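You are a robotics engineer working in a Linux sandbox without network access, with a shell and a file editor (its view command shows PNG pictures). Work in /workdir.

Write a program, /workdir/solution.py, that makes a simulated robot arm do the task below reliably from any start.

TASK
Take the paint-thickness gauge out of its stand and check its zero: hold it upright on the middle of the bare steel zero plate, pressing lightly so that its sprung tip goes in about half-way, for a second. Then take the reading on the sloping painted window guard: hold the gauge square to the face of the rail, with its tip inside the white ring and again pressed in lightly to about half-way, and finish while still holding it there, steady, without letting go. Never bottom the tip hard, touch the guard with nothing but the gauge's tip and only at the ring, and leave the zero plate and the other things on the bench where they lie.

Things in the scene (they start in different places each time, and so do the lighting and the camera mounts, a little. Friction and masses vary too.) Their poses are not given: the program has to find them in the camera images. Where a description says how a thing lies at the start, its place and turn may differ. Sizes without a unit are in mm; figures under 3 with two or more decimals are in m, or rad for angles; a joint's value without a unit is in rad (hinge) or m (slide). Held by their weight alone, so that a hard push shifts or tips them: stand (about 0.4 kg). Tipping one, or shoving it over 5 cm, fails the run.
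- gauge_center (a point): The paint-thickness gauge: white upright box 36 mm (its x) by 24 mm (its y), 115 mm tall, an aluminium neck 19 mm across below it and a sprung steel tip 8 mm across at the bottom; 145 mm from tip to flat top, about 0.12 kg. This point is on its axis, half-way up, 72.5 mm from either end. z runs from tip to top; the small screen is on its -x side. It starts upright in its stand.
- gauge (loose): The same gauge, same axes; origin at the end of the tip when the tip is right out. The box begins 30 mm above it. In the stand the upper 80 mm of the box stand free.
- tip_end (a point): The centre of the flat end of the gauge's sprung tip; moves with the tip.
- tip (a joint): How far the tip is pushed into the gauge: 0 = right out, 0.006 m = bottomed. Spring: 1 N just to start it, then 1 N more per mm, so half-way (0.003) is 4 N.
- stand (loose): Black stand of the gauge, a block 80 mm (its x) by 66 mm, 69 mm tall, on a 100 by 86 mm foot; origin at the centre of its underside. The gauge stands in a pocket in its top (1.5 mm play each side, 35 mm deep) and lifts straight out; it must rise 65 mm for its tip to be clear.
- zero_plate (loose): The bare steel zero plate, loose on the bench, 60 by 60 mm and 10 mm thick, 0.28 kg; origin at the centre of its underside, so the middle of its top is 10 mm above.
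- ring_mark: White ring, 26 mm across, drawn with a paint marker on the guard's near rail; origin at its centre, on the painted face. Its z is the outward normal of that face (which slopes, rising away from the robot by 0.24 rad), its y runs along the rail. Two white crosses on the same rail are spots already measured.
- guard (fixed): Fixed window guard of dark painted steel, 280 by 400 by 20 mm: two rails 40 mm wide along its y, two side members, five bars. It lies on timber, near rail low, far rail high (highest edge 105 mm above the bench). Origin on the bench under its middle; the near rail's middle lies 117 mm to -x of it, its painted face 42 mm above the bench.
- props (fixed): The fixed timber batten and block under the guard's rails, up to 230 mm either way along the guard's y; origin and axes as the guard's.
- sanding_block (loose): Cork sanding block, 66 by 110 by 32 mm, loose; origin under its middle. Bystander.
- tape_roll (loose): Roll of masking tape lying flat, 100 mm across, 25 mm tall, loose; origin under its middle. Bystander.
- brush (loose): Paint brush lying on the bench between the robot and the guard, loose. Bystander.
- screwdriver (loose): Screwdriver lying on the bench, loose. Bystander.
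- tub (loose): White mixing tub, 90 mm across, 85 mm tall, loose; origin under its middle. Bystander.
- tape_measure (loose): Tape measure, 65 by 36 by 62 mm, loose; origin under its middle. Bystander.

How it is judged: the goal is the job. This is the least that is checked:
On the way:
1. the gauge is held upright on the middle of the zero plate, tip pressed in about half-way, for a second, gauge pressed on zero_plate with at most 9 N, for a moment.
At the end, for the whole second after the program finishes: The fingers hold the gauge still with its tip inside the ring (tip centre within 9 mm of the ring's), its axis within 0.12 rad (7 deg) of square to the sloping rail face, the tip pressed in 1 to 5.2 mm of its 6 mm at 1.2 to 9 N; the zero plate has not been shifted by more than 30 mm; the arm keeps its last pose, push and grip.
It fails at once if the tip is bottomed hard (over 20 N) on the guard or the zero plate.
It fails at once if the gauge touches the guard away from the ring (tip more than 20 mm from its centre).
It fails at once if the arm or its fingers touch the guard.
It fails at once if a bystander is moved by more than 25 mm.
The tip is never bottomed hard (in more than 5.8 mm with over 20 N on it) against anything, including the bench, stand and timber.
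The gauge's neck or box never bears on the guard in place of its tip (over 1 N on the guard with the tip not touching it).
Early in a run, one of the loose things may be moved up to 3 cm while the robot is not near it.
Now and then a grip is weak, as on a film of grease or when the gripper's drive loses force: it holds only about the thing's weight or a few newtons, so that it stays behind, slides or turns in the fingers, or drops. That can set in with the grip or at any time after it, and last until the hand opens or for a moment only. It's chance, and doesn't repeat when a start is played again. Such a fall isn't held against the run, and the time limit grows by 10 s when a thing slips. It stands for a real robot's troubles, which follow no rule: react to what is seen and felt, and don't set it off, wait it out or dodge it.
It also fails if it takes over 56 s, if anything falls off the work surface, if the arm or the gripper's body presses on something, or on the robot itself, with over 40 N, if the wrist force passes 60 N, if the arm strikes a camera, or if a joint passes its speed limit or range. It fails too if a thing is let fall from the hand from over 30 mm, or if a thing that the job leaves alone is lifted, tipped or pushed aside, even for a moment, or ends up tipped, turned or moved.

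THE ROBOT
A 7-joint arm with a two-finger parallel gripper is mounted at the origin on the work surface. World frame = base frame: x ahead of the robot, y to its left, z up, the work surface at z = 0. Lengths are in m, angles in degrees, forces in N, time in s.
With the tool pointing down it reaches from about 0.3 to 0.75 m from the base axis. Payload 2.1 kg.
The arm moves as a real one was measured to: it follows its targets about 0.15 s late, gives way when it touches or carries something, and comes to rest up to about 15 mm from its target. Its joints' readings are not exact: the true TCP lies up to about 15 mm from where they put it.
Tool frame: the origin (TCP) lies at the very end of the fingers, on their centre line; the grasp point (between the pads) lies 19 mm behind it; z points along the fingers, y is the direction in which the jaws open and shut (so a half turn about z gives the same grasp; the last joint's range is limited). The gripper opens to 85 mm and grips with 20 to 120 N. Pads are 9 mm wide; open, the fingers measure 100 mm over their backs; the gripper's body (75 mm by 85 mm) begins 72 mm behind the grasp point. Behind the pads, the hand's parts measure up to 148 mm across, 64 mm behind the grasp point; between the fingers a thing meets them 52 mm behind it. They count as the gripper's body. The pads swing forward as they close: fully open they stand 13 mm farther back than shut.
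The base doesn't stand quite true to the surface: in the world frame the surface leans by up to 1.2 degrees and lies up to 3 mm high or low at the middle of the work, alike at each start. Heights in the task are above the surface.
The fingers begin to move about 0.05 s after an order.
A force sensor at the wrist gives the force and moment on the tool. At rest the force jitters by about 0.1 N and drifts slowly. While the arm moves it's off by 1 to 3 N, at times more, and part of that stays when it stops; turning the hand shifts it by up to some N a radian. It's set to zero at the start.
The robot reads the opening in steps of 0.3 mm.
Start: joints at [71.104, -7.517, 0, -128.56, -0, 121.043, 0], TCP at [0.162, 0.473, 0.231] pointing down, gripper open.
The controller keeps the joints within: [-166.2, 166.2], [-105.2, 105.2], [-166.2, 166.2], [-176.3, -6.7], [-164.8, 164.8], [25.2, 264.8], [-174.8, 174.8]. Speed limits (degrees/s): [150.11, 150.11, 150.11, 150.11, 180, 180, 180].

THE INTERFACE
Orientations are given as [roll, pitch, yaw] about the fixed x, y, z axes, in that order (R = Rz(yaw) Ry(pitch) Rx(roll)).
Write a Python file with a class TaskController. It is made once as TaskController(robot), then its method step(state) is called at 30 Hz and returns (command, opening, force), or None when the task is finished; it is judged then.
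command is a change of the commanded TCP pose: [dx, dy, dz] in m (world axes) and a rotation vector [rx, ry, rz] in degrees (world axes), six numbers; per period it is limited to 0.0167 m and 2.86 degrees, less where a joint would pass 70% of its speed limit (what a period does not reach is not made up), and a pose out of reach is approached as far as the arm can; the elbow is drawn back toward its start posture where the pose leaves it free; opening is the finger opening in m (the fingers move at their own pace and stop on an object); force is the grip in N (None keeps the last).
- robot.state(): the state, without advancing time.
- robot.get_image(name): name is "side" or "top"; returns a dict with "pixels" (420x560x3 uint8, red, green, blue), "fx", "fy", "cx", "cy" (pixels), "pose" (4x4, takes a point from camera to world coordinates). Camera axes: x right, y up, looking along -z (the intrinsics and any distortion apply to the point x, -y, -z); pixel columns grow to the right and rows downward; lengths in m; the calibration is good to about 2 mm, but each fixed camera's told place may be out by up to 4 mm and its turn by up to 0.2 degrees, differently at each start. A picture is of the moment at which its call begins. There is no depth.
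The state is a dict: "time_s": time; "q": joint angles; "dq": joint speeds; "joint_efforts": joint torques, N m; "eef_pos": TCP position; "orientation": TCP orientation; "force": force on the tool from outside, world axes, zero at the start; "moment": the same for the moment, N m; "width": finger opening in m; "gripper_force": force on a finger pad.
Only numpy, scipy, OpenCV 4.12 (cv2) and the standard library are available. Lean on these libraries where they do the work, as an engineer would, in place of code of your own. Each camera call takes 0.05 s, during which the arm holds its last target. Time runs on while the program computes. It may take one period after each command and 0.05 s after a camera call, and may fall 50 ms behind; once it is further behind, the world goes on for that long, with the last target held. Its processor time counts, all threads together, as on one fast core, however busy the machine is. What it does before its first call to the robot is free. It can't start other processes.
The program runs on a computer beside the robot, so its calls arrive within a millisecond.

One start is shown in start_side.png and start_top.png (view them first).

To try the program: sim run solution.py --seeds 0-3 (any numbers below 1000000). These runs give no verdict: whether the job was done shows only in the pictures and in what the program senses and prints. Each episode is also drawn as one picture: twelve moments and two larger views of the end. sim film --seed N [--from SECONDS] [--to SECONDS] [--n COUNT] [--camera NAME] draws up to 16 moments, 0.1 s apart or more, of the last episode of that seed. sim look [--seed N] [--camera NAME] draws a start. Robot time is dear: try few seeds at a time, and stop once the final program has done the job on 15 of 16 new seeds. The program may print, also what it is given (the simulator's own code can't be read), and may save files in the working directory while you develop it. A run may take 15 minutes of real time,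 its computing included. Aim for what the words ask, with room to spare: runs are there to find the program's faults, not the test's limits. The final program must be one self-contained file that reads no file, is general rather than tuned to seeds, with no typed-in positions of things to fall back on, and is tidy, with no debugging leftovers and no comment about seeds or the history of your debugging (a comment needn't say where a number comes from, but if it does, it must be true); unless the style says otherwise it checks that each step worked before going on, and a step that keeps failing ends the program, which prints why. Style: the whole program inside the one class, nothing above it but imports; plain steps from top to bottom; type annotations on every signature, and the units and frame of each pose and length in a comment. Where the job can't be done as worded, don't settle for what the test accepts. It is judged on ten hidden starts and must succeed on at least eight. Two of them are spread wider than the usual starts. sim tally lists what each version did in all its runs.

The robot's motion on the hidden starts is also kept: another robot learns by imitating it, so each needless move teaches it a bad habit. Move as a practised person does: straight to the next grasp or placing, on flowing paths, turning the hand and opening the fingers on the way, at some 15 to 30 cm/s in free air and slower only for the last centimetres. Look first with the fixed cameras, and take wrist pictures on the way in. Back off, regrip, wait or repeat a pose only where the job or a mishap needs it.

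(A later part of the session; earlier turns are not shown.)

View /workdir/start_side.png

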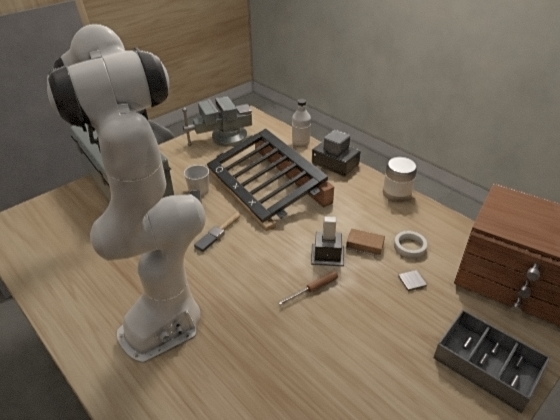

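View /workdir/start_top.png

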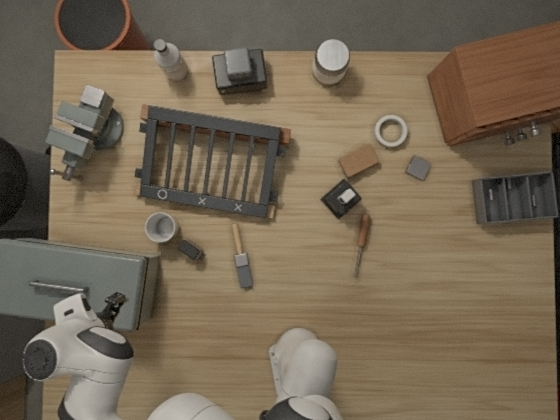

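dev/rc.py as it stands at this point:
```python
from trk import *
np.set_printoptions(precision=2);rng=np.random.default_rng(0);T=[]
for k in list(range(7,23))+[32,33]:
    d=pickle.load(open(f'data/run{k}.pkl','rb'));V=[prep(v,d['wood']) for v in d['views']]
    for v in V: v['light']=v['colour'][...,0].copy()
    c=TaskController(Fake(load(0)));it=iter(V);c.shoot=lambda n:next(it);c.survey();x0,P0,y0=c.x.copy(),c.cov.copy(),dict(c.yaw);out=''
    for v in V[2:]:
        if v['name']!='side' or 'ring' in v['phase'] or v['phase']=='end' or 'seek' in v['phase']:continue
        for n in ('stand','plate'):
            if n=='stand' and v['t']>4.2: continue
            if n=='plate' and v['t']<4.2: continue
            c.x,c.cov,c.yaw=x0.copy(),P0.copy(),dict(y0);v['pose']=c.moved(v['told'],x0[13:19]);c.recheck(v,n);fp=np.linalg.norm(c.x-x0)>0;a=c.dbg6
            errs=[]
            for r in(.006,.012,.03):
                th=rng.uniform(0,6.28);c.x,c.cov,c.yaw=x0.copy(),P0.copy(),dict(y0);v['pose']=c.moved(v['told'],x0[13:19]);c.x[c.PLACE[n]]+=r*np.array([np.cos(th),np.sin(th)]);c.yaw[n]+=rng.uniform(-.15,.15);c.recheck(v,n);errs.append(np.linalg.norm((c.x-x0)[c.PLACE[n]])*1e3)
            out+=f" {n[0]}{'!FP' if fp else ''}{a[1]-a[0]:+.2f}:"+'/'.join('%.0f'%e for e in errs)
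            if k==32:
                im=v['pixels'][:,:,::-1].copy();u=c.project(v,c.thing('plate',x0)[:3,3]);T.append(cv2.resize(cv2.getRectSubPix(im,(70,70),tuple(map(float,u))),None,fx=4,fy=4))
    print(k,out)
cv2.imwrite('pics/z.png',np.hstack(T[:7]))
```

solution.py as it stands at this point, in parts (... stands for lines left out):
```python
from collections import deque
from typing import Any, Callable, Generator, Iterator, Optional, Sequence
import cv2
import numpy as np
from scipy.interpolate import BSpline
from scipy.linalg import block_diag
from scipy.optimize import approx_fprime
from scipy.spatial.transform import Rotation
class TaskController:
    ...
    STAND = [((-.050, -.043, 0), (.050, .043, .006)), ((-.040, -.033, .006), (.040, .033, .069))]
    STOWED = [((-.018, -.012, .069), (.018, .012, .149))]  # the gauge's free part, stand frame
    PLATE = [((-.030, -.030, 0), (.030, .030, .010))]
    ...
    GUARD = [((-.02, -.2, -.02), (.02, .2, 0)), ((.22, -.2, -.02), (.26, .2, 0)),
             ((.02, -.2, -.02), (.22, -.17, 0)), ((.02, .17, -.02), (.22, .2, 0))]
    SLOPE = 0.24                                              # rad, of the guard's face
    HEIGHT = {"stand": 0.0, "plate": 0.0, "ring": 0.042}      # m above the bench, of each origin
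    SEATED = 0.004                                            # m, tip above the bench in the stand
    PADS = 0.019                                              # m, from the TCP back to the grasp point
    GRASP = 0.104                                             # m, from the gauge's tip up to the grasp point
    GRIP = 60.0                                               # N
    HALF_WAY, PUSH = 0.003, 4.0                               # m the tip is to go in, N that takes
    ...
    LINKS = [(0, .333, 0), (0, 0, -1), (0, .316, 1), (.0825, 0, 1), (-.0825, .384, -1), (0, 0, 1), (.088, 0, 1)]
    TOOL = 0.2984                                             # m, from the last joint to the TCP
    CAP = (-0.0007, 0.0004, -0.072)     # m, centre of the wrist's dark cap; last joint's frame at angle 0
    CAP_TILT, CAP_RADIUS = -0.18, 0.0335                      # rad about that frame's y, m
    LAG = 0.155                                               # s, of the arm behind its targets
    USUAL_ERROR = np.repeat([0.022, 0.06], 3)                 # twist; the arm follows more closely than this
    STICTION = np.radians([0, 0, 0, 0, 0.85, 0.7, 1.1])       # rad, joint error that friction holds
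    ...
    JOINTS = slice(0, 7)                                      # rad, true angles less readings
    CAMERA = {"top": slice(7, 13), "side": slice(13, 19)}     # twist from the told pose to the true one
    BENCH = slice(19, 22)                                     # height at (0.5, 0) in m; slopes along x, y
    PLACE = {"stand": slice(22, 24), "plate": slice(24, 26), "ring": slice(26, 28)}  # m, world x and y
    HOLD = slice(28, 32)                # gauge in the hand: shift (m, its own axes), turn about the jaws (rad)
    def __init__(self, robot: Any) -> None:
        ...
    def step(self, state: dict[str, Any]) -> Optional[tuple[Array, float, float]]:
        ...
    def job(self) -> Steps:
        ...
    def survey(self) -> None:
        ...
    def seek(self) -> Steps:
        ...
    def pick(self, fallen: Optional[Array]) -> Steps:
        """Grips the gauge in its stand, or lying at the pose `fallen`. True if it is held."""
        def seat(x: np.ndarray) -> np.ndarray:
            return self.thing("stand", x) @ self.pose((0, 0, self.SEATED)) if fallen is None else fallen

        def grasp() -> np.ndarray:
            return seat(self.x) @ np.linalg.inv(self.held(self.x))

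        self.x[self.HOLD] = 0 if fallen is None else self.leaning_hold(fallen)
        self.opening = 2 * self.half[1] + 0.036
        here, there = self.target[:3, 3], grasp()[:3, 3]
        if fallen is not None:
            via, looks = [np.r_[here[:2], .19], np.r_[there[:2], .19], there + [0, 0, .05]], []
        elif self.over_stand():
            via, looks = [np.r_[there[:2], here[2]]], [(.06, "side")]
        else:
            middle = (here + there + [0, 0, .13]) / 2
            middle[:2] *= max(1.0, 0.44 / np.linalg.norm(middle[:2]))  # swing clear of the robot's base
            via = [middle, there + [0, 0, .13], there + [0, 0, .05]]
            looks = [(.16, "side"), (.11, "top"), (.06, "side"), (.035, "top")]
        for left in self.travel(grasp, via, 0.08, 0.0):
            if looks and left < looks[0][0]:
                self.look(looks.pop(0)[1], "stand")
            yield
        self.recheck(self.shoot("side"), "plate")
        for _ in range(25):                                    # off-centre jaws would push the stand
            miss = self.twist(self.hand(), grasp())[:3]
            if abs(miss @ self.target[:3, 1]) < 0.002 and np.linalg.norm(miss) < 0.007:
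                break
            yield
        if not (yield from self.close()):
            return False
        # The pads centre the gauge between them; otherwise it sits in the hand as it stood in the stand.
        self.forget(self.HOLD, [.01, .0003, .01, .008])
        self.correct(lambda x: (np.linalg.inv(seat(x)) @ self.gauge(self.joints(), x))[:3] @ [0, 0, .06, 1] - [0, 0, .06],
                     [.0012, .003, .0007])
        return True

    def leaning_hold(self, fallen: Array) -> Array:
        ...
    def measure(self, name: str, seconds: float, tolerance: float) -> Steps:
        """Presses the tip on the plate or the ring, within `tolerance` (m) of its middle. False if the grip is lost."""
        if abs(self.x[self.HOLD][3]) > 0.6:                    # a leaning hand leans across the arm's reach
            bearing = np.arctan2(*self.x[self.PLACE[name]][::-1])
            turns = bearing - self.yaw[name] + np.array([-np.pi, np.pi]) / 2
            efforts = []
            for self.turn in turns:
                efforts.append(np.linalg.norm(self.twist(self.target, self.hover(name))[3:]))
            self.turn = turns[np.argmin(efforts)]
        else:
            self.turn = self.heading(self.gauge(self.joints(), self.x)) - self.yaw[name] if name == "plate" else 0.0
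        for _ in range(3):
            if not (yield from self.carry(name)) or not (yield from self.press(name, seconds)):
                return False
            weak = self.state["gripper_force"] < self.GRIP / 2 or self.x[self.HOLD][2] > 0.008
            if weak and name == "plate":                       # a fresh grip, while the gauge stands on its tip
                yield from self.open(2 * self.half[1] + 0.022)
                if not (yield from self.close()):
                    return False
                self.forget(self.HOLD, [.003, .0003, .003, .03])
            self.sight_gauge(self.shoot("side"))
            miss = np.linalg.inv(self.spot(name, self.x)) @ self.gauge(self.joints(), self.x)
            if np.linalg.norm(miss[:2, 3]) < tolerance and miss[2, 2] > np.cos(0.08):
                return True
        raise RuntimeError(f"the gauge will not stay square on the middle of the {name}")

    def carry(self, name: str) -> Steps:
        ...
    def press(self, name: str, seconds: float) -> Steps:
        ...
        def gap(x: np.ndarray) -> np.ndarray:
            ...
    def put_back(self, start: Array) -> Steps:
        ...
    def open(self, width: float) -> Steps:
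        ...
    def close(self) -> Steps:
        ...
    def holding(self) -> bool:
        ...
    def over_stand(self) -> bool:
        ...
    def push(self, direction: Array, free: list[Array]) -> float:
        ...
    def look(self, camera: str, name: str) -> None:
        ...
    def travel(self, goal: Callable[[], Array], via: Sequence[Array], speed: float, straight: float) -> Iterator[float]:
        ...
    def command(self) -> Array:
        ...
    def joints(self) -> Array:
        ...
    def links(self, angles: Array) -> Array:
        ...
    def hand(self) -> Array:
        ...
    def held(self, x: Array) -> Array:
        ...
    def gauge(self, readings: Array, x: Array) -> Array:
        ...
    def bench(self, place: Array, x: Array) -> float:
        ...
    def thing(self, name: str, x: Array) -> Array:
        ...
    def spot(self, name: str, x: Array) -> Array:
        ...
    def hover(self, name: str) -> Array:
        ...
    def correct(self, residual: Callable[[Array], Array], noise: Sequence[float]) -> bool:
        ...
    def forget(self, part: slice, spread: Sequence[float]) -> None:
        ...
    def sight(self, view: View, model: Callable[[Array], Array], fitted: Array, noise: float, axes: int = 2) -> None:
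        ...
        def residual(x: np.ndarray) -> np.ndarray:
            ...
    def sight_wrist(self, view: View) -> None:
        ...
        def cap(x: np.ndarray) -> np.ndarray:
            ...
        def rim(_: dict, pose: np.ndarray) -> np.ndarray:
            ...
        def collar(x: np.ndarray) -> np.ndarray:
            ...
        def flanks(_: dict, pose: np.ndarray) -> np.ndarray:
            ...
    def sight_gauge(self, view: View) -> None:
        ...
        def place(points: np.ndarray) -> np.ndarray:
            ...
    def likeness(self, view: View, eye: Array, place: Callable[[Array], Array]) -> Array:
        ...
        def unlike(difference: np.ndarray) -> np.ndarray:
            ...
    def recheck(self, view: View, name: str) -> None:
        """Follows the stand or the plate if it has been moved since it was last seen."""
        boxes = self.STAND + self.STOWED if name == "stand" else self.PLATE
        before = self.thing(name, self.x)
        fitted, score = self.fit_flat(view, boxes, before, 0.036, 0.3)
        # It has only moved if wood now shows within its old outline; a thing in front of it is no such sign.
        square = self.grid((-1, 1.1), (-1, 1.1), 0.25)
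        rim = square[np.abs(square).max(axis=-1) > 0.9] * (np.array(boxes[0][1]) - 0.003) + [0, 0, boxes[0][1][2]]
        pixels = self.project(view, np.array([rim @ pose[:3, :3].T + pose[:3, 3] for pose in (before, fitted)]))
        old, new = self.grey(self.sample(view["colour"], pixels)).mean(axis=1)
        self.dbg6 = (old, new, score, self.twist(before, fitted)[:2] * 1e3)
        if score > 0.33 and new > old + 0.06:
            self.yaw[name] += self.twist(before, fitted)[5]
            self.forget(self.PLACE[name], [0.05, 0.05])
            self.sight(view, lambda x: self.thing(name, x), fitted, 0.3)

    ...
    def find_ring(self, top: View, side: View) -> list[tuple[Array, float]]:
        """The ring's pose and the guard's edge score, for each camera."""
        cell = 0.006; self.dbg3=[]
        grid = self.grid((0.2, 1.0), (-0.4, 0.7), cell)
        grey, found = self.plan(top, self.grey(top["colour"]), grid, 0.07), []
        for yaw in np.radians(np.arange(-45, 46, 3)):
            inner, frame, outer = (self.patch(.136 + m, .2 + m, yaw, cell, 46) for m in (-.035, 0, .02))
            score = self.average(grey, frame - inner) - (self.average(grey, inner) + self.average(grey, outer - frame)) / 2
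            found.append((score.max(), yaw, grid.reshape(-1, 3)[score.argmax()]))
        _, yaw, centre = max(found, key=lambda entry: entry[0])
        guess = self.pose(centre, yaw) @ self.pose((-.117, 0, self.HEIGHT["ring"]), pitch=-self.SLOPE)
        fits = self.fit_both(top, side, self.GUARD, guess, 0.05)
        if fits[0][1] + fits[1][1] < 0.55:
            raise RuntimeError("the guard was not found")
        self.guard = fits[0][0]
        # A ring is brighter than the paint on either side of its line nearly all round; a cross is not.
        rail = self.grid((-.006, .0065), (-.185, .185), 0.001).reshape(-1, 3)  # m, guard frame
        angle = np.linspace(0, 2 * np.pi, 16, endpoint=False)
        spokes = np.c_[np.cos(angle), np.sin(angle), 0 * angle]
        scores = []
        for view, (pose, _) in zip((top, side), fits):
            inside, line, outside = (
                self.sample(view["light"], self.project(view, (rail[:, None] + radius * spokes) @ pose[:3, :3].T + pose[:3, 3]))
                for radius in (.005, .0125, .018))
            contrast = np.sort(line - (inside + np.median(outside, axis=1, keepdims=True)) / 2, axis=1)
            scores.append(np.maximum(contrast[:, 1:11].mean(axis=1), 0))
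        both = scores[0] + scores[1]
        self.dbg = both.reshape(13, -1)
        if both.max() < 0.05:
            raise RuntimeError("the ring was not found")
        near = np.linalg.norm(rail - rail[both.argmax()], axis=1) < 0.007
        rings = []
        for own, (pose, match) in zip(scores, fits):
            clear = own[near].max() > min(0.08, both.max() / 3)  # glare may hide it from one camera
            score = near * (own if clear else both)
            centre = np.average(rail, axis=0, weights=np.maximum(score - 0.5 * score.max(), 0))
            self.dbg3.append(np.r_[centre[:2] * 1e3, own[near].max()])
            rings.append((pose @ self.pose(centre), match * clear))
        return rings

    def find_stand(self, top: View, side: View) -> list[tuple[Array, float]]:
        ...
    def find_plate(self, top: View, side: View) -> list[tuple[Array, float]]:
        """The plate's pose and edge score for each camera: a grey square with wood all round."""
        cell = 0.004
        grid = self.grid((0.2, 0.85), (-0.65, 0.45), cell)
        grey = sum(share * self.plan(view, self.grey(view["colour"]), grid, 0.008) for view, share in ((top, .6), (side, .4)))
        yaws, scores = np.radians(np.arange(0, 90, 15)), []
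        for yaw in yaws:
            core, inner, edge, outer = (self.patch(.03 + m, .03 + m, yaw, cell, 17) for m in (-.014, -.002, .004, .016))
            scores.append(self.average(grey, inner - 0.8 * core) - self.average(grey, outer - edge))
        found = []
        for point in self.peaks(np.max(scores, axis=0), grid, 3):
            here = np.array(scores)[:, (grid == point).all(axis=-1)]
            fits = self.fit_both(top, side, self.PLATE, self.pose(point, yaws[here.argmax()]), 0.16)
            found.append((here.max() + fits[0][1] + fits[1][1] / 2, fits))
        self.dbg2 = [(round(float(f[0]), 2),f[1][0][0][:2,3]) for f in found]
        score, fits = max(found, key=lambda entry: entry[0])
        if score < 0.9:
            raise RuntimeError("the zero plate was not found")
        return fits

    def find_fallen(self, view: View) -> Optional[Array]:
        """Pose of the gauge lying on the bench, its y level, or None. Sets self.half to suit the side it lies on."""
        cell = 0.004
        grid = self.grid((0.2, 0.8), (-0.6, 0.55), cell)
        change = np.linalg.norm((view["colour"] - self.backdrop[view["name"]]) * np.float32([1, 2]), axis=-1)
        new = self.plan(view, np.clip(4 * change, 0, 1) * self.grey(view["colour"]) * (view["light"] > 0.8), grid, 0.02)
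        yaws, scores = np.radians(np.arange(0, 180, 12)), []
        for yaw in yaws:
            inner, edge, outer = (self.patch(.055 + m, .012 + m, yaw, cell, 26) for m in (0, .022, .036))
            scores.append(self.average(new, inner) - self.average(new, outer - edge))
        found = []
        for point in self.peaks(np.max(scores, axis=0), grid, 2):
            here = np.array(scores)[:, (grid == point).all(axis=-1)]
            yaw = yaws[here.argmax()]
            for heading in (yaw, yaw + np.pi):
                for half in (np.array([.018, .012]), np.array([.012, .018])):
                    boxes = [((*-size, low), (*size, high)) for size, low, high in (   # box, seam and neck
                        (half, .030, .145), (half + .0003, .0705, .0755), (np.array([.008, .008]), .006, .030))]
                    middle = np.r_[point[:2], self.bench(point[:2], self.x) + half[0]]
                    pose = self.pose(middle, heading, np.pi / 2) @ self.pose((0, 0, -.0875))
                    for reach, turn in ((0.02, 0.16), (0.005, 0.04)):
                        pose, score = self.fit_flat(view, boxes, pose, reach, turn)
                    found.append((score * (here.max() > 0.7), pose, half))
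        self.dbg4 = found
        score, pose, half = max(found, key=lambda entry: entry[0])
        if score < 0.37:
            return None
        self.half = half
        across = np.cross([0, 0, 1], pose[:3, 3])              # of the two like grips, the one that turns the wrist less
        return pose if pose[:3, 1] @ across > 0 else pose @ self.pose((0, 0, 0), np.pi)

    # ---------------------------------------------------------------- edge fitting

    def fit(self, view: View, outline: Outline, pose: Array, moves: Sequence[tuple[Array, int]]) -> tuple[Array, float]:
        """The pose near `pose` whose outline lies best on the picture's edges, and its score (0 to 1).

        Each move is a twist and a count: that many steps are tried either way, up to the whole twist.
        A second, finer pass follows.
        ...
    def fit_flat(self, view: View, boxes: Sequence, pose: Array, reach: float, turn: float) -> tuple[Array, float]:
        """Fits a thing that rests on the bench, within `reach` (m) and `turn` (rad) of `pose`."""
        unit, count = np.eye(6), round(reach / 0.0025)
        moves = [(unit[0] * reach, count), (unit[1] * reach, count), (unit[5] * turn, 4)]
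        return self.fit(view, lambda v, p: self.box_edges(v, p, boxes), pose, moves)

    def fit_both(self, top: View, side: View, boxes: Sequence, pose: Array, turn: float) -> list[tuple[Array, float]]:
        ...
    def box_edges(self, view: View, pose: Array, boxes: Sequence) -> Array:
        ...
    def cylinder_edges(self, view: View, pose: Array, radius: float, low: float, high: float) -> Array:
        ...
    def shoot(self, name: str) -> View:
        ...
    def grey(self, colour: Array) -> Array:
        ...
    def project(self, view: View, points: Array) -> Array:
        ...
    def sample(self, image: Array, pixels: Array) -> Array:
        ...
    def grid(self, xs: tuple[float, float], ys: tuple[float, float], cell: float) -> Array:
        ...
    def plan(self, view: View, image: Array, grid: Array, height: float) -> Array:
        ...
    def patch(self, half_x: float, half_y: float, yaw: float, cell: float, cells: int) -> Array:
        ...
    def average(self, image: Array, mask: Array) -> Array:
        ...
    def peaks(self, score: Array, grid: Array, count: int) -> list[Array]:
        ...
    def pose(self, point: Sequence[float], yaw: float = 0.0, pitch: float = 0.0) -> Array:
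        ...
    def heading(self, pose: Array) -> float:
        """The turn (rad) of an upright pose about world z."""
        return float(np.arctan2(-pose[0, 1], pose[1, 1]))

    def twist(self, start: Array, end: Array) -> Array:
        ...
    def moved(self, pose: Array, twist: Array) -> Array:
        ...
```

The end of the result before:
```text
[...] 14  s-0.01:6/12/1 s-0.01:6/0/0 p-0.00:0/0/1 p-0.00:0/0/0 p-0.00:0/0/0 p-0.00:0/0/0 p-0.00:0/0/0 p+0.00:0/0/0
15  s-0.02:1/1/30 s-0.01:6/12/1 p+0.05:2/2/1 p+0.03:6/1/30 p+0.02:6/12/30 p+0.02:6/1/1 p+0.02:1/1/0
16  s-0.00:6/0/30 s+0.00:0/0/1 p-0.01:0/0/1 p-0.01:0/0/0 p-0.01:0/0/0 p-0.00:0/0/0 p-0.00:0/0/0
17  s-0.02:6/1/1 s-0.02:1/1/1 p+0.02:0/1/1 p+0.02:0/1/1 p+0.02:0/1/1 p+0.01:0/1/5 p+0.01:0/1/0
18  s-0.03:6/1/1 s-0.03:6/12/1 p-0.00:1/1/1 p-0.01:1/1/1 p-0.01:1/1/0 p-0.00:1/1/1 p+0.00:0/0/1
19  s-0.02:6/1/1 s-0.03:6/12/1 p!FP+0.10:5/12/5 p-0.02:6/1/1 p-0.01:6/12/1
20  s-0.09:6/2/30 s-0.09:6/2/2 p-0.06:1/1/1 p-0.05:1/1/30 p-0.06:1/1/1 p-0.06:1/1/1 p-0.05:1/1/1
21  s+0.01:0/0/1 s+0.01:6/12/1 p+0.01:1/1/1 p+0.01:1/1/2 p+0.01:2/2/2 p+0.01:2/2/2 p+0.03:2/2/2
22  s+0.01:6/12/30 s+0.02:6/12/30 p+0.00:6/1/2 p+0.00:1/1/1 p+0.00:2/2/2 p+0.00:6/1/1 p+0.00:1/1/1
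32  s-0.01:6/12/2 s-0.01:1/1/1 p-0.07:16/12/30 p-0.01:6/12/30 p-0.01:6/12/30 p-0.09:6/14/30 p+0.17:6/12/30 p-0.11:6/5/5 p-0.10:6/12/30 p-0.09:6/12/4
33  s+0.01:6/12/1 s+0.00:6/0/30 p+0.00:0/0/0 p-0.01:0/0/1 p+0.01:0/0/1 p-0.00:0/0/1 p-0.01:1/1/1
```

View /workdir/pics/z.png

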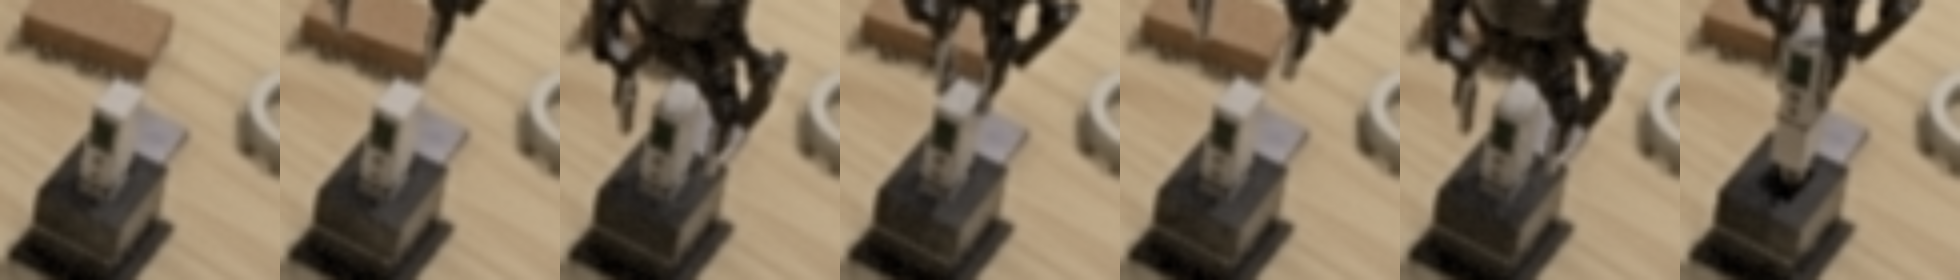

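```bash
cd /workdir; python3 - <<'E'
s=open('solution.py').read()
def rep(a,b):
    global s
    assert a in s,a
    s=s.replace(a,b)
def between(a,b,new):
    global s
    i=s.index(a);j=s.index(b,i);s=s[:i]+new+s[j:]
between("        # It has only moved","            self.yaw[name] +=",'''        _, unmoved = self.fit_flat(view, boxes, before, 0.0015, 0.02)
        self.dbg6 = (unmoved, score)
        if score > max(unmoved + 0.06, 0.36):                  # a half-hidden thing fits about as well nearby
''')
rep("""        self.recheck(self.shoot("side"), "plate")
        for _ in range(25): ""","""        for _ in range(25): """)
between("        found = []\n        for point in self.peaks(np.max(scores, axis=0), grid, 2)","    # ---------------------------------------------------------------- edge fitting",'''        for point in self.peaks(np.max(scores, axis=0), grid, 2):
            here = np.array(scores)[:, (grid == point).all(axis=-1)]
            found = []
            for heading in yaws[here.argmax()] + np.array([0, np.pi]):
                for half in (np.array([.018, .012]), np.array([.012, .018])):
                    parts = (half, .030, .145), (half + .0003, .0705, .0755), (np.array([.008, .008]), .006, .030)
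                    boxes = [((*-size, low), (*size, high)) for size, low, high in parts]  # box, seam and neck
                    middle = np.r_[point[:2], self.bench(point[:2], self.x) + half[0]]
                    pose = self.pose(middle, heading, np.pi / 2) @ self.pose((0, 0, -.0875))
                    for reach, turn in ((0.02, 0.16), (0.005, 0.04)):
                        pose, score = self.fit_flat(view, boxes, pose, reach, turn)
                    found.append((score, pose, half))
            score, pose, half = max(found, key=lambda entry: entry[0])
            if here.max() > 0.7 and score > 0.37:
                self.half = half
                across = np.cross([0, 0, 1], pose[:3, 3])      # of the two like grips, the one that turns the wrist less
                return pose if pose[:3, 1] @ across > 0 else pose @ self.pose((0, 0, 0), np.pi)
        return None

''')
open('solution.py','w').write(s)
E
sed -i "s/if n=='plate' and v\['t'\]<4.2/if n=='plate' and 'pick' in v['phase']/; s/{a\[1\]-a\[0\]:+.2f}/{a[1]:.2f}{a[1]-a[0]:+.2f}/; s/if n=='stand' and v\['t'\]>4.2/if n=='stand' and 'pick' not in v['phase']/" dev/rc.py; python3 dev/rc.py
```

```text
7  s0.42-0.00:6/1/1 s0.43-0.00:6/1/1 s0.42-0.00:1/1/1 p0.61+0.00:6/1/2 p0.62+0.00:6/1/1 p0.62+0.00:6/1/1 p0.59-0.00:1/1/2 p0.53-0.00:6/1/1
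8  s0.48-0.00:6/0/0 s0.47-0.00:6/0/1 s0.44-0.00:6/0/1 p0.44-0.00:6/1/1 p0.44-0.00:6/1/1 p0.45-0.00:6/1/1 p0.43-0.00:6/1/1 p0.41+0.00:6/1/11
9  s0.41-0.00:2/1/2 s0.41-0.00:6/1/1 s0.40+0.00:6/1/1 s0.38-0.00:6/1/1 s0.39-0.00:6/1/1 p0.45+0.00:6/1/1 p0.45-0.00:6/1/0 p0.45+0.00:6/1/1 p0.43-0.00:6/1/1 p0.40-0.00:6/1/0
10  s0.43-0.00:6/1/1 s0.43+0.00:1/1/1 s0.43+0.00:6/1/1 p0.45+0.00:6/0/0 p0.46+0.00:6/0/1 p0.46+0.00:6/0/0 p0.43+0.00:6/0/0 p0.41-0.00:6/0/0
11  s0.49-0.00:6/0/0 s0.49-0.00:6/0/0 s0.46-0.00:6/0/0 p0.47-0.00:6/0/1 p0.48-0.00:6/0/1 p0.49-0.00:6/0/1 p0.49-0.00:6/1/1 p0.45-0.00:6/1/1
12  s0.47-0.01:6/1/1 s0.47-0.01:6/1/1 s0.45-0.01:6/2/2 p0.45+0.00:6/1/30 p0.45-0.00:6/1/1 p0.45-0.00:6/1/1 p0.44-0.00:6/1/1 p0.41-0.00:6/1/2
13  s0.40+0.00:6/2/2 s0.40+0.00:6/1/2 s0.39+0.00:6/2/2 p0.45+0.00:6/1/1 p0.45-0.00:6/1/1 p0.46-0.00:6/1/1 p0.45-0.00:6/1/1 p0.40-0.00:1/0/0
14  s0.46-0.00:0/0/1 s0.46-0.00:6/0/0 s0.43-0.00:6/1/1 p0.50-0.00:6/0/0 p0.49-0.00:6/0/0 p0.49-0.00:6/0/0 p0.48+0.00:6/0/0 p0.44-0.00:6/0/0
15  s0.47+0.00:1/1/1 s0.47-0.00:1/1/1 s0.46+0.00:6/1/1 p0.47+0.00:6/1/30 p0.47-0.00:6/1/30 p0.46-0.00:6/1/1 p0.42-0.00:6/1/0
16  s0.45-0.00:6/0/0 s0.43+0.00:6/0/1 s0.42-0.00:6/1/1 p0.48-0.00:6/0/0 p0.48-0.00:6/0/0 p0.48+0.00:6/0/0 p0.43-0.00:6/0/0
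17  s0.47-0.00:6/1/1 s0.48-0.00:6/1/1 s0.45-0.00:6/2/2 p0.53-0.00:6/1/1 p0.54-0.00:6/1/1 p0.51-0.00:6/1/5 p0.48-0.00:6/1/0
18  s0.50+0.00:6/1/1 s0.51-0.00:6/1/1 s0.49-0.00:6/1/1 p0.52-0.00:6/1/1 p0.52-0.00:1/1/0 p0.49-0.00:6/1/1 p0.44-0.00:6/0/1
19  s0.46-0.00:6/1/1 s0.46-0.00:6/1/1 s0.44-0.00:6/1/1 p0.46-0.01:6/1/1 p0.51+0.00:6/1/1
20  s0.47-0.00:6/2/2 s0.47-0.00:6/2/2 s0.45-0.00:6/2/2 p0.50-0.00:6/1/30 p0.50+0.00:6/1/1 p0.49-0.00:6/1/1 p0.45-0.00:6/1/1
21  s0.43-0.00:6/0/1 s0.43+0.00:6/0/1 s0.41+0.01:6/1/0 p0.63+0.00:6/1/2 p0.63+0.00:2/2/2 p0.61+0.00:6/2/2 p0.55+0.00:2/2/2
22  s0.37-0.01:6/1/1 s0.37-0.00:6/1/1 s0.37-0.00:6/1/2 p0.70-0.00:6/1/1 p0.70-0.00:6/2/2 p0.70-0.00:6/1/1 p0.64+0.00:6/1/1
32  s0.45-0.00:6/1/2 s0.46-0.00:6/1/1 s0.45-0.00:6/1/2 p0.31-0.00:6/12/30 s0.45-0.00:1/1/1 s0.44-0.00:2/2/2 p0.33+0.04:6/12/30 p0.36-0.01:6/5/30 p0.36-0.01:6/5/30 p0.36-0.01:6/12/4
33  s0.43-0.00:0/0/1 s0.42-0.00:6/0/0 s0.39-0.00:6/1/1 p0.49-0.00:6/0/1 p0.49-0.00:6/0/1 p0.49-0.00:6/0/1 p0.42-0.00:6/1/1
```

```bash
cd /workdir; python3 - <<'E'
import re
s=open('solution.py').read()
def rep(a,b):
    global s
    assert a in s,a
    s=s.replace(a,b)
def between(a,b,new):
    global s
    i=s.index(a);j=s.index(b,i);s=s[:i]+new+s[j:]
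rep("before, 0.0015, 0.02)","before, 0.0006, 0.02)")
rep("np.eye(6), round(reach / 0.0025)","np.eye(6), max(round(reach / 0.0025), 1)")
rep('''        boxes = self.STAND + self.STOWED if name == "stand" else self.PLATE
''','''        boxes, enough = (self.STAND + self.STOWED, 0.32) if name == "stand" else (self.PLATE, 0.38)
''')
rep("max(unmoved + 0.06, 0.36):  ","max(unmoved + 0.06, enough):")
between("        if abs(self.x[self.HOLD][3]) > 0.6:","        for _ in range(3):\n            if not (yield from self.carry",'''        heading = self.heading(self.gauge(self.joints(), self.x))
        if abs(self.x[self.HOLD][3]) > 0.6:                    # a leaning hand leans across the arm's reach
            bearing = np.arctan2(*self.x[self.PLACE[name]][::-1])
            heading = bearing + np.copysign(np.pi / 2, np.sin(heading - bearing))
        elif name == "ring":
            heading = self.yaw[name]
        self.turn = heading - self.yaw[name]
''')
rep("The turn (rad) of an upright pose about world z.","The turn (rad) about world z of a pose whose y is about level.")
open('solution.py','w').write(s)
E
python3 dev/rc.py | cut -c1-150; sed -i '/^ *self\.dbg/d; s/; self.dbg3=\[\]//' solution.py; grep -n dbg solution.py; cat -n solution.py | sed -n 1,345p
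```

```text
7  s0.42-0.00:1/1/1 s0.43-0.00:1/1/1 s0.42-0.00:1/1/1 p0.61-0.00:6/1/2 p0.62+0.00:1/1/1 p0.62+0.00:1/1/1 p0.59-0.00:1/1/2 p0.53-0.00:1/1/1
8  s0.48-0.00:0/0/0 s0.47-0.00:0/0/1 s0.44-0.00:0/0/1 p0.44-0.00:6/1/1 p0.44-0.00:1/1/1 p0.45-0.00:6/1/1 p0.43-0.00:6/1/1 p0.41-0.00:1/1/30
9  s0.41-0.00:2/1/2 s0.41-0.00:1/1/1 s0.40+0.00:6/1/1 s0.38-0.00:6/1/1 s0.39-0.00:1/1/1 p0.45-0.00:6/1/1 p0.45-0.00:1/1/0 p0.45-0.00:6/1/1 p0.43-0.00:
10  s0.43-0.00:1/1/1 s0.43-0.00:1/1/1 s0.43-0.00:1/1/1 p0.45-0.00:0/0/0 p0.46-0.00:0/0/1 p0.46+0.00:0/0/0 p0.43-0.00:0/0/0 p0.41-0.00:6/0/0
11  s0.49-0.00:6/0/0 s0.49-0.00:0/0/0 s0.46-0.00:6/0/0 p0.47-0.00:6/0/1 p0.48-0.00:6/0/1 p0.49-0.00:6/0/1 p0.49-0.00:0/1/1 p0.45-0.00:6/1/1
12  s0.47-0.01:6/1/1 s0.47-0.01:6/1/1 s0.45-0.00:1/2/2 p0.45+0.00:1/1/30 p0.45-0.00:6/1/1 p0.45-0.00:6/1/1 p0.44-0.00:6/1/1 p0.41-0.00:6/1/2
13  s0.40-0.00:1/2/2 s0.40-0.00:6/1/2 s0.39-0.00:6/2/2 p0.45-0.00:1/1/1 p0.45-0.00:0/1/1 p0.46-0.00:6/1/1 p0.45-0.00:1/1/1 p0.40-0.00:1/0/0
14  s0.46-0.00:0/0/1 s0.46-0.00:0/0/0 s0.43-0.00:1/1/1 p0.50-0.00:0/0/0 p0.49-0.00:6/0/0 p0.49-0.00:6/0/0 p0.48-0.00:0/0/0 p0.44-0.00:6/0/0
15  s0.47-0.00:1/1/1 s0.47-0.00:1/1/1 s0.46+0.00:1/1/1 p0.47-0.00:6/1/30 p0.47-0.00:1/1/30 p0.46-0.00:1/1/1 p0.42-0.00:6/1/0
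16  s0.45-0.00:0/0/0 s0.43-0.00:0/0/1 s0.42-0.00:1/1/1 p0.48-0.00:6/0/0 p0.48-0.00:0/0/0 p0.48-0.00:6/0/0 p0.43-0.00:0/0/0
17  s0.47-0.00:1/1/1 s0.48-0.00:6/1/1 s0.45-0.00:6/2/2 p0.53-0.00:0/1/1 p0.54-0.00:0/1/1 p0.51-0.00:0/1/5 p0.48-0.00:6/1/0
18  s0.50-0.00:1/1/1 s0.51-0.00:1/1/1 s0.49-0.00:6/1/1 p0.52-0.00:1/1/1 p0.52-0.00:1/1/0 p0.49-0.00:1/1/1 p0.44-0.00:6/0/1
19  s0.46-0.00:1/1/1 s0.46-0.00:1/1/1 s0.44-0.00:6/1/1 p0.46-0.00:1/1/1 p0.51-0.00:1/1/1
20  s0.47-0.00:6/2/2 s0.47-0.00:2/2/2 s0.45-0.00:2/2/2 p0.50-0.00:1/1/30 p0.50-0.00:1/1/1 p0.49-0.00:1/1/1 p0.45-0.00:1/1/1
21  s0.43-0.00:0/0/1 s0.43-0.00:0/0/1 s0.41+0.00:0/1/0 p0.63+0.00:1/1/2 p0.63-0.00:2/2/2 p0.61+0.00:2/2/2 p0.55+0.00:2/2/2
22  s0.37-0.01:6/1/1 s0.37+0.00:1/1/1 s0.37-0.01:1/1/2 p0.70-0.00:1/1/1 p0.70-0.00:2/2/2 p0.70-0.00:6/1/1 p0.64-0.00:1/1/1
32  s0.45-0.00:1/1/2 s0.46-0.00:1/1/1 s0.45-0.00:2/1/2 p0.31-0.01:6/12/30 s0.45-0.00:1/1/1 s0.44-0.00:2/2/2 p0.33+0.04:6/12/30 p0.36+0.01:6/12/30 p0.3
33  s0.43-0.00:0/0/1 s0.42-0.00:6/0/0 s0.39-0.00:6/1/1 p0.49-0.00:6/0/1 p0.49-0.00:0/0/1 p0.49-0.00:0/0/1 p0.42-0.00:6/1/1
     1	from collections import deque
     2	from typing import Any, Callable, Generator, Iterator, Optional, Sequence
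     3	
     4	import cv2
     5	import numpy as np
     6	from scipy.interpolate import BSpline
     7	from scipy.linalg import block_diag
     8	from scipy.optimize import approx_fprime
     9	from scipy.spatial.transform import Rotation
    10	
    11	
    12	class TaskController:
    13	    """Takes the gauge from its stand, zeroes it on the plate and holds it on the ring.
    14	
    15	    The joint readings and the told camera poses are each out by about as much as the ring allows.
    16	    So a Kalman filter estimates those errors together with the places of the things, from edge
    17	    fits of the things, of the wrist and of the held gauge, and from where the tip touches.
    18	
    19	    Lengths are in m, angles in rad, forces in N, times in s. A pose is a 4x4 matrix from a thing's
    20	    own frame to the world frame, and a point is in the world frame, unless a comment says otherwise.
    21	    A twist is a shift and a rotation vector (m, rad; world axes) about the origin of a pose.
    22	    """
    23	
    24	    Array = np.ndarray
    25	    View = dict[str, Any]                      # a picture, its camera, and the joint readings at that moment
    26	    Steps = Generator[None, None, Any]         # yields once per control period
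    27	    Outline = Callable[[View, Array], Array]   # (view, pose) -> visible edges: n pieces of 4 points
    28	
    29	    # Shapes, as boxes (low corner, high corner; m) in each thing's own frame.
    30	    STAND = [((-.050, -.043, 0), (.050, .043, .006)), ((-.040, -.033, .006), (.040, .033, .069))]
    31	    STOWED = [((-.018, -.012, .069), (.018, .012, .149))]  # the gauge's free part, stand frame
    32	    PLATE = [((-.030, -.030, 0), (.030, .030, .010))]
    33	    # The guard's frame here lies in its painted face, at the middle of the near rail.
    34	    GUARD = [((-.02, -.2, -.02), (.02, .2, 0)), ((.22, -.2, -.02), (.26, .2, 0)),
    35	             ((.02, -.2, -.02), (.22, -.17, 0)), ((.02, .17, -.02), (.22, .2, 0))]
    36	    SLOPE = 0.24                                              # rad, of the guard's face
    37	    HEIGHT = {"stand": 0.0, "plate": 0.0, "ring": 0.042}      # m above the bench, of each origin
    38	    SEATED = 0.004                                            # m, tip above the bench in the stand
    39	    PADS = 0.019                                              # m, from the TCP back to the grasp point
    40	    GRASP = 0.104                                             # m, from the gauge's tip up to the grasp point
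    41	    GRIP = 60.0                                               # N
    42	    HALF_WAY, PUSH = 0.003, 4.0                               # m the tip is to go in, N that takes
    43	
    44	    # The arm: link length (m), offset (m) and sine of the twist of each joint (modified DH).
    45	    LINKS = [(0, .333, 0), (0, 0, -1), (0, .316, 1), (.0825, 0, 1), (-.0825, .384, -1), (0, 0, 1), (.088, 0, 1)]
    46	    TOOL = 0.2984                                             # m, from the last joint to the TCP
    47	    CAP = (-0.0007, 0.0004, -0.072)     # m, centre of the wrist's dark cap; last joint's frame at angle 0
    48	    CAP_TILT, CAP_RADIUS = -0.18, 0.0335                      # rad about that frame's y, m
    49	    LAG = 0.155                                               # s, of the arm behind its targets
    50	    USUAL_ERROR = np.repeat([0.022, 0.06], 3)                 # twist; the arm follows more closely than this
    51	    STICTION = np.radians([0, 0, 0, 0, 0.85, 0.7, 1.1])       # rad, joint error that friction holds
    52	
    53	    # What the filter estimates.
    54	    JOINTS = slice(0, 7)                                      # rad, true angles less readings
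    55	    CAMERA = {"top": slice(7, 13), "side": slice(13, 19)}     # twist from the told pose to the true one
    56	    BENCH = slice(19, 22)                                     # height at (0.5, 0) in m; slopes along x, y
    57	    PLACE = {"stand": slice(22, 24), "plate": slice(24, 26), "ring": slice(26, 28)}  # m, world x and y
    58	    HOLD = slice(28, 32)                # gauge in the hand: shift (m, its own axes), turn about the jaws (rad)
    59	
    60	    def __init__(self, robot: Any) -> None:
    61	        cv2.setNumThreads(1)
    62	        self.robot = robot
    63	        self.x = np.zeros(32)
    64	        self.x[self.JOINTS] = [0, .0026, .0068, -.0055, .0108, -.0062, 0]  # calibrated means for this arm
    65	        self.x[self.BENCH] = [-.0033, -.010, .008]                      # and for its bench
    66	        spread = np.r_[[.003] * 7, ([.0023] * 3 + [.002] * 3) * 2, .0015, .004, .003, [.05] * 6, [.001] * 4]
    67	        self.cov = np.diag(spread ** 2)
    68	        self.yaw: dict[str, float] = {}                       # rad, of each thing about world z
    69	        self.wood: dict[str, self.Array] = {}                 # the bench's brightness and warmth, per camera
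    70	        self.backdrop: dict[str, self.Array] = {}             # the first pictures, the gauge blacked out
    71	        self.guard = np.eye(4)                                # pose of the guard
    72	        self.half = np.array([.018, .012])                    # m, half sizes of the gauge's box: across and along the jaws
    73	        self.state = robot.state()
    74	        self.dt = 1 / 30
    75	        self.target = self.hand()                             # pose wanted of the true TCP
    76	        self.sent = self.links(np.radians(self.state["q"]))[-1]   # pose the robot has been told
    77	        self.past = deque([(self.state["time_s"], self.target)], maxlen=12)
    78	        self.forces = deque(maxlen=20)                        # the last wrist forces, world axes
    79	        self.trim = np.zeros(6)                               # twist that cancels the arm's steady error
    80	        self.slack = np.zeros(7)                              # rad, lead that takes up the joints' friction
    81	        self.servo = 1.0                                      # 0 freezes trim and slack
    82	        self.opening = 0.085                                  # m
    83	        self.turn = 0.0                                       # rad, of the gauge about the normal of its spot
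    84	        self.script = self.job()
    85	
    86	    def step(self, state: dict[str, Any]) -> Optional[tuple[Array, float, float]]:
    87	        self.dt = min(max(state["time_s"] - self.state["time_s"], 1 / 30), 0.1)
    88	        self.state = state
    89	        self.forces.append(np.array(state["force"]))
    90	        try:
    91	            next(self.script)
    92	        except StopIteration:
    93	            return None
    94	        except RuntimeError as why:
    95	            print(f"Stopped: {why}")
    96	            return None
    97	        return self.command(), self.opening, self.GRIP
    98	
    99	    # ---------------------------------------------------------------- the job
   100	
   101	    def job(self) -> Steps:
   102	        self.survey()
   103	        yield
   104	        zeroed = False
   105	        for attempt in range(4):                               # a new try whenever the grip is lost
   106	            fallen = (yield from self.seek()) if attempt else None
   107	            if not (yield from self.pick(fallen)):
   108	                continue
   109	            zeroed = zeroed or (yield from self.measure("plate", 1.15, 0.010))
   110	            if zeroed and (yield from self.measure("ring", 0.8, 0.006)):
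   111	                return
   112	        raise RuntimeError("the fingers keep losing the gauge")
   113	
   114	    def survey(self) -> None:
   115	        """Finds the stand, the plate and the ring in both fixed cameras."""
   116	        views = self.shoot("top"), self.shoot("side")
   117	        for name, find in (("ring", self.find_ring), ("stand", self.find_stand), ("plate", self.find_plate)):
   118	            fits = find(*views)
   119	            self.x[self.PLACE[name]] = fits[0][0][:2, 3]
   120	            self.yaw[name] = float(np.mean([self.heading(pose) for pose, _ in fits]))
   121	            for view, (pose, score) in zip(views, fits):
   122	                if score > 0.25:
   123	                    self.sight(view, lambda x: self.thing(name, x), pose, 0.3)
   124	        self.backdrop = {view["name"]: view["colour"].copy() for view in views}
   125	        outline = self.project(views[1], self.box_edges(views[1], self.thing("stand", self.x), self.STOWED))
   126	        cv2.fillConvexPoly(self.backdrop["side"], cv2.convexHull(np.rint(outline).astype(np.int32).reshape(-1, 2)), 0)
   127	
   128	    def seek(self) -> Steps:
   129	        """After a lost grip: the gauge's pose if it lies on the bench, None if it is still in its stand."""
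   130	        self.target = self.hand()
   131	        yield from self.open(0.066)
   132	        if self.over_stand() and self.hand()[2, 3] < 0.125:    # too low for it to have left the pocket
   133	            return None
   134	        for _ in range(20):                                    # let it come to rest
   135	            yield
   136	        for camera in ("side", "top"):
   137	            fallen = self.find_fallen(self.shoot(camera))
   138	            if fallen is not None:
   139	                return fallen
   140	        if not self.over_stand():
   141	            raise RuntimeError("the gauge has dropped and does not lie in sight on the bench")
   142	        return None
   143	
   144	    def pick(self, fallen: Optional[Array]) -> Steps:
   145	        """Grips the gauge in its stand, or lying at the pose `fallen`. True if it is held."""
   146	        def seat(x: np.ndarray) -> np.ndarray:
   147	            return self.thing("stand", x) @ self.pose((0, 0, self.SEATED)) if fallen is None else fallen
   148	
   149	        def grasp() -> np.ndarray:
   150	            return seat(self.x) @ np.linalg.inv(self.held(self.x))
   151	
   152	        self.x[self.HOLD] = 0 if fallen is None else self.leaning_hold(fallen)
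   153	        self.opening = 2 * self.half[1] + 0.036
   154	        here, there = self.target[:3, 3], grasp()[:3, 3]
   155	        if fallen is not None:
   156	            via, looks = [np.r_[here[:2], .19], np.r_[there[:2], .19], there + [0, 0, .05]], []
   157	        elif self.over_stand():
   158	            via, looks = [np.r_[there[:2], here[2]]], [(.06, "side")]
   159	        else:
   160	            middle = (here + there + [0, 0, .13]) / 2
   161	            middle[:2] *= max(1.0, 0.44 / np.linalg.norm(middle[:2]))  # swing clear of the robot's base
   162	            via = [middle, there + [0, 0, .13], there + [0, 0, .05]]
   163	            looks = [(.16, "side"), (.11, "top"), (.06, "side"), (.035, "top")]
   164	        for left in self.travel(grasp, via, 0.08, 0.0):
   165	            if looks and left < looks[0][0]:
   166	                self.look(looks.pop(0)[1], "stand")
   167	            yield
   168	        for _ in range(25):                                    # off-centre jaws would push the stand
   169	            miss = self.twist(self.hand(), grasp())[:3]
   170	            if abs(miss @ self.target[:3, 1]) < 0.002 and np.linalg.norm(miss) < 0.007:
   171	                break
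   172	            yield
   173	        if not (yield from self.close()):
   174	            return False
   175	        # The pads centre the gauge between them; otherwise it sits in the hand as it stood in the stand.
   176	        self.forget(self.HOLD, [.01, .0003, .01, .008])
   177	        self.correct(lambda x: (np.linalg.inv(seat(x)) @ self.gauge(self.joints(), x))[:3] @ [0, 0, .06, 1] - [0, 0, .06],
   178	                     [.0012, .003, .0007])
   179	        return True
   180	
   181	    def leaning_hold(self, fallen: Array) -> Array:
   182	        """A hold on the lying gauge, the hand leaning toward its top so that it can be stood on its tip."""
   183	        blocks = [(self.guard, np.array([.12, 0, -.05]), (.14, .225, .05)),  # pose, middle and half sizes (m)
   184	                  (self.thing("stand", self.x), np.array([0, 0, .035]), (.05, .043, .035))]
   185	        up = np.sign(fallen[2, 0])
   186	        for lean in np.radians([45, 35, 25, 15, 8]):
   187	            x = self.x.copy()
   188	            rise = 0.007 + self.PADS * np.cos(lean) - self.half[0]  # m, grasp point over the axis: fingertips off the bench
   189	            x[self.HOLD] = [-up * rise, 0, 0, -up * (np.pi / 2 - lean)]
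   190	            hand = fallen @ np.linalg.inv(self.held(x))
   191	            clear = all(np.linalg.norm(np.maximum(np.abs((np.linalg.inv(pose) @ hand @ [0, 0, -back, 1])[:3] - middle) - half, 0)) > girth
   192	                        for pose, middle, half in blocks for back, girth in ((.02, .042), (.08, .06), (.15, .055)))
   193	            if clear and 0.33 < np.linalg.norm((hand @ [0, 0, -self.TOOL, 1])[:2]) < 0.76:
   194	                return x[self.HOLD]
   195	        raise RuntimeError("the gauge has dropped where the hand cannot take it safely")
   196	
   197	    def measure(self, name: str, seconds: float, tolerance: float) -> Steps:
   198	        """Presses the tip on the plate or the ring, within `tolerance` (m) of its middle. False if the grip is lost."""
   199	        heading = self.heading(self.gauge(self.joints(), self.x))
   200	        if abs(self.x[self.HOLD][3]) > 0.6:                    # a leaning hand leans across the arm's reach
   201	            bearing = np.arctan2(*self.x[self.PLACE[name]][::-1])
   202	            heading = bearing + np.copysign(np.pi / 2, np.sin(heading - bearing))
   203	        elif name == "ring":
   204	            heading = self.yaw[name]
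   205	        self.turn = heading - self.yaw[name]
   206	        for _ in range(3):
   207	            if not (yield from self.carry(name)) or not (yield from self.press(name, seconds)):
   208	                return False
   209	            weak = self.state["gripper_force"] < self.GRIP / 2 or self.x[self.HOLD][2] > 0.008
   210	            if weak and name == "plate":                       # a fresh grip, while the gauge stands on its tip
   211	                yield from self.open(2 * self.half[1] + 0.022)
   212	                if not (yield from self.close()):
   213	                    return False
   214	                self.forget(self.HOLD, [.003, .0003, .003, .03])
   215	            self.sight_gauge(self.shoot("side"))
   216	            miss = np.linalg.inv(self.spot(name, self.x)) @ self.gauge(self.joints(), self.x)
   217	            if np.linalg.norm(miss[:2, 3]) < tolerance and miss[2, 2] > np.cos(0.08):
   218	                return True
   219	        raise RuntimeError(f"the gauge will not stay square on the middle of the {name}")
   220	
   221	    def carry(self, name: str) -> Steps:
   222	        """Lifts the gauge straight up and brings its tip to just over the plate or ring. False if the grip is lost."""
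   223	        start = self.target = self.hand()
   224	        here, there = start[:3, 3], self.hover(name)[:3, 3]
   225	        up, out = np.array([0, 0, 1.0]), self.spot(name, self.x)[:3, 2]
   226	        stowed = self.over_stand()
   227	        if np.linalg.norm(here - there) < 0.04:
   228	            lift, via = 0.008, [here + .018 * out, there + .012 * out]
   229	        else:
   230	            lift = 0.078 if stowed else 0.065
   231	            via = [here + (lift - .03) * up, np.r_[here[:2], max(here[2] + lift + .04, .195)], there + .095 * out, there + .025 * out]
   232	        looks = [(.08, "side"), (.035, "top"), (.015, "side")]
   233	        for left in self.travel(lambda: self.hover(name), via, 0.035, lift):
   234	            risen = self.hand()[2, 3] - here[2]
   235	            if not self.holding():
   236	                return False
   237	            if stowed and risen < 0.03 and self.state["gripper_force"] < self.GRIP / 2:
   238	                yield from self.put_back(start)
   239	                return False
   240	            if left < 0.04 and self.push(out, list(self.forces)) > 4:  # the gauge has slid down and is there
   241	                self.target = self.hand()
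   242	                break
   243	            if stowed and risen > 0.055:                       # has it come along, and will its tip clear?
   244	                stowed = False
   245	                self.sight_gauge(self.shoot("side"))
   246	            elif looks and left < looks[0][0] and not stowed:
   247	                self.look(looks.pop(0)[1], name)
   248	            yield
   249	        return True
   250	
   251	    def press(self, name: str, seconds: float) -> Steps:
   252	        """Lowers the tip, pushes it half-way in and keeps it there for `seconds`. False if the grip is lost.
   253	
   254	        In a weak grip the gauge slides up between the pads until the hand itself bears on its top.
   255	        """
   256	        def gap(x: np.ndarray) -> np.ndarray:
   257	            return (np.linalg.inv(self.spot(name, x)) @ self.gauge(self.joints(), x))[2:3, 3] + self.HALF_WAY
   258	
   259	        normal = self.spot(name, self.x)[:3, 2]
   260	        free = list(self.forces)                               # wrist forces from before the touch
   261	        rest, steady, eased, until = gap(self.x)[0], 0.0, False, self.state["time_s"] + 9
   262	        while steady < seconds and self.holding():
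   263	            height, push = gap(self.x)[0], self.push(normal, free)
   264	            if height < -0.05 or self.state["time_s"] > until:
   265	                raise RuntimeError(f"no steady push on the {name}")
   266	            steady += self.dt
   267	            if abs(push - self.PUSH) > 0.7 or abs(height - rest) > 0.001:
   268	                steady, rest = 0.0, height
   269	            shift = normal * np.clip(0.0065 * (push - self.PUSH), -0.016, 0.016) * self.dt
   270	            if push > self.PUSH - 0.2 and not eased:           # drop the lead that overcame friction, or the arm creeps on
   271	                shift, eased = normal * 0.0018, True
   272	            self.servo = float(push < 1.2)
   273	            if self.servo:
   274	                free.append(self.forces[-1])
   275	                aside = self.twist(self.target, self.hover(name))[:3]
   276	                shift += (aside - normal * (aside @ normal)) * 4 * self.dt
   277	            self.target = self.moved(self.target, np.r_[shift, 0, 0, 0])
   278	            yield
   279	        self.servo = 1.0
   280	        if not self.holding():
   281	            return False
   282	        if abs(gap(self.x)[0]) > 0.005:
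   283	            self.forget(self.HOLD, [.002, .0003, .03, .04])
   284	        self.correct(gap, [.001])
   285	        return True
   286	
   287	    def put_back(self, start: Array) -> Steps:
   288	        """Lowers the gauge, still in its pocket, until it stands there or the TCP is back at the pose `start`."""
   289	        free = list(self.forces)
   290	        while self.target[2, 3] > start[2, 3] and self.push(np.array([0, 0, 1.0]), free) < 4:
   291	            self.target = self.moved(self.target, np.array([0, 0, -0.04 * self.dt, 0, 0, 0]))
   292	            yield
   293	        self.target = self.hand()
   294	
   295	    def open(self, width: float) -> Steps:
   296	        """Opens the fingers to `width` (m)."""
   297	        self.opening = width
   298	        for _ in range(30):
   299	            if self.state["width"] > width - 0.015:
   300	                return
   301	            yield
   302	        raise RuntimeError("the fingers do not open")
   303	
   304	    def close(self) -> Steps:
   305	        """Closes the fingers gently. True if they hold the gauge firmly."""
   306	        for _ in range(36):
   307	            self.opening = max(self.opening - 0.1 * self.dt, 0.0)
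   308	            yield
   309	            if self.opening < 2 * self.half[1] - 0.009 and self.state["gripper_force"] > self.GRIP / 2:
   310	                self.opening = 0.0
   311	                return self.holding()
   312	        return False
   313	
   314	    def holding(self) -> bool:
   315	        return self.opening == 0 and abs(self.state["width"] - 2 * self.half[1]) < 0.006
   316	
   317	    def over_stand(self) -> bool:
   318	        return bool(np.linalg.norm(self.hand()[:2, 3] - self.x[self.PLACE["stand"]]) < 0.05)
   319	
   320	    def push(self, direction: Array, free: list[Array]) -> float:
   321	        """The force (N) along `direction`, over what the drifting sensor read in the readings `free`."""
   322	        return float((np.mean(list(self.forces)[-3:], axis=0) - np.median(free[-17:-4], axis=0)) @ direction)
   323	
   324	    def look(self, camera: str, name: str) -> None:
   325	        """A picture on the way to the thing `name`: of the wrist and, from the side, of the thing and the gauge."""
   326	        view = self.shoot(camera)
   327	        self.sight_wrist(view)
   328	        if camera == "side" and name != "ring":
   329	            self.recheck(view, name)
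   330	        if camera == "side" and self.holding():
   331	            self.sight_gauge(view)
   332	
   333	    # ---------------------------------------------------------------- motion
   334	
   335	    def travel(self, goal: Callable[[], Array], via: Sequence[Array], speed: float, straight: float) -> Iterator[float]:
   336	        """Moves the TCP's target to the pose goal(), a period at a time; gives the distance left (m).
   337	
   338	        The path is a spline that rounds the points `via`. It sets off at `speed` (m/s) and turns the
   339	        hand after the first `straight` m. Changes in goal() are blended in on the way.
   340	        """
   341	        start, end = self.target, goal()
   342	        corners = np.array([start[:3, 3], *via, end[:3, 3]])
   343	        knots = np.r_[0, 0, np.linspace(0, 1, len(corners) - 1), 1, 1]
   344	        path = BSpline(knots, corners, 2)(np.linspace(0, 1, 300))
   345	        along = np.r_[0, np.cumsum(np.linalg.norm(np.diff(path, axis=0), axis=1))]
```

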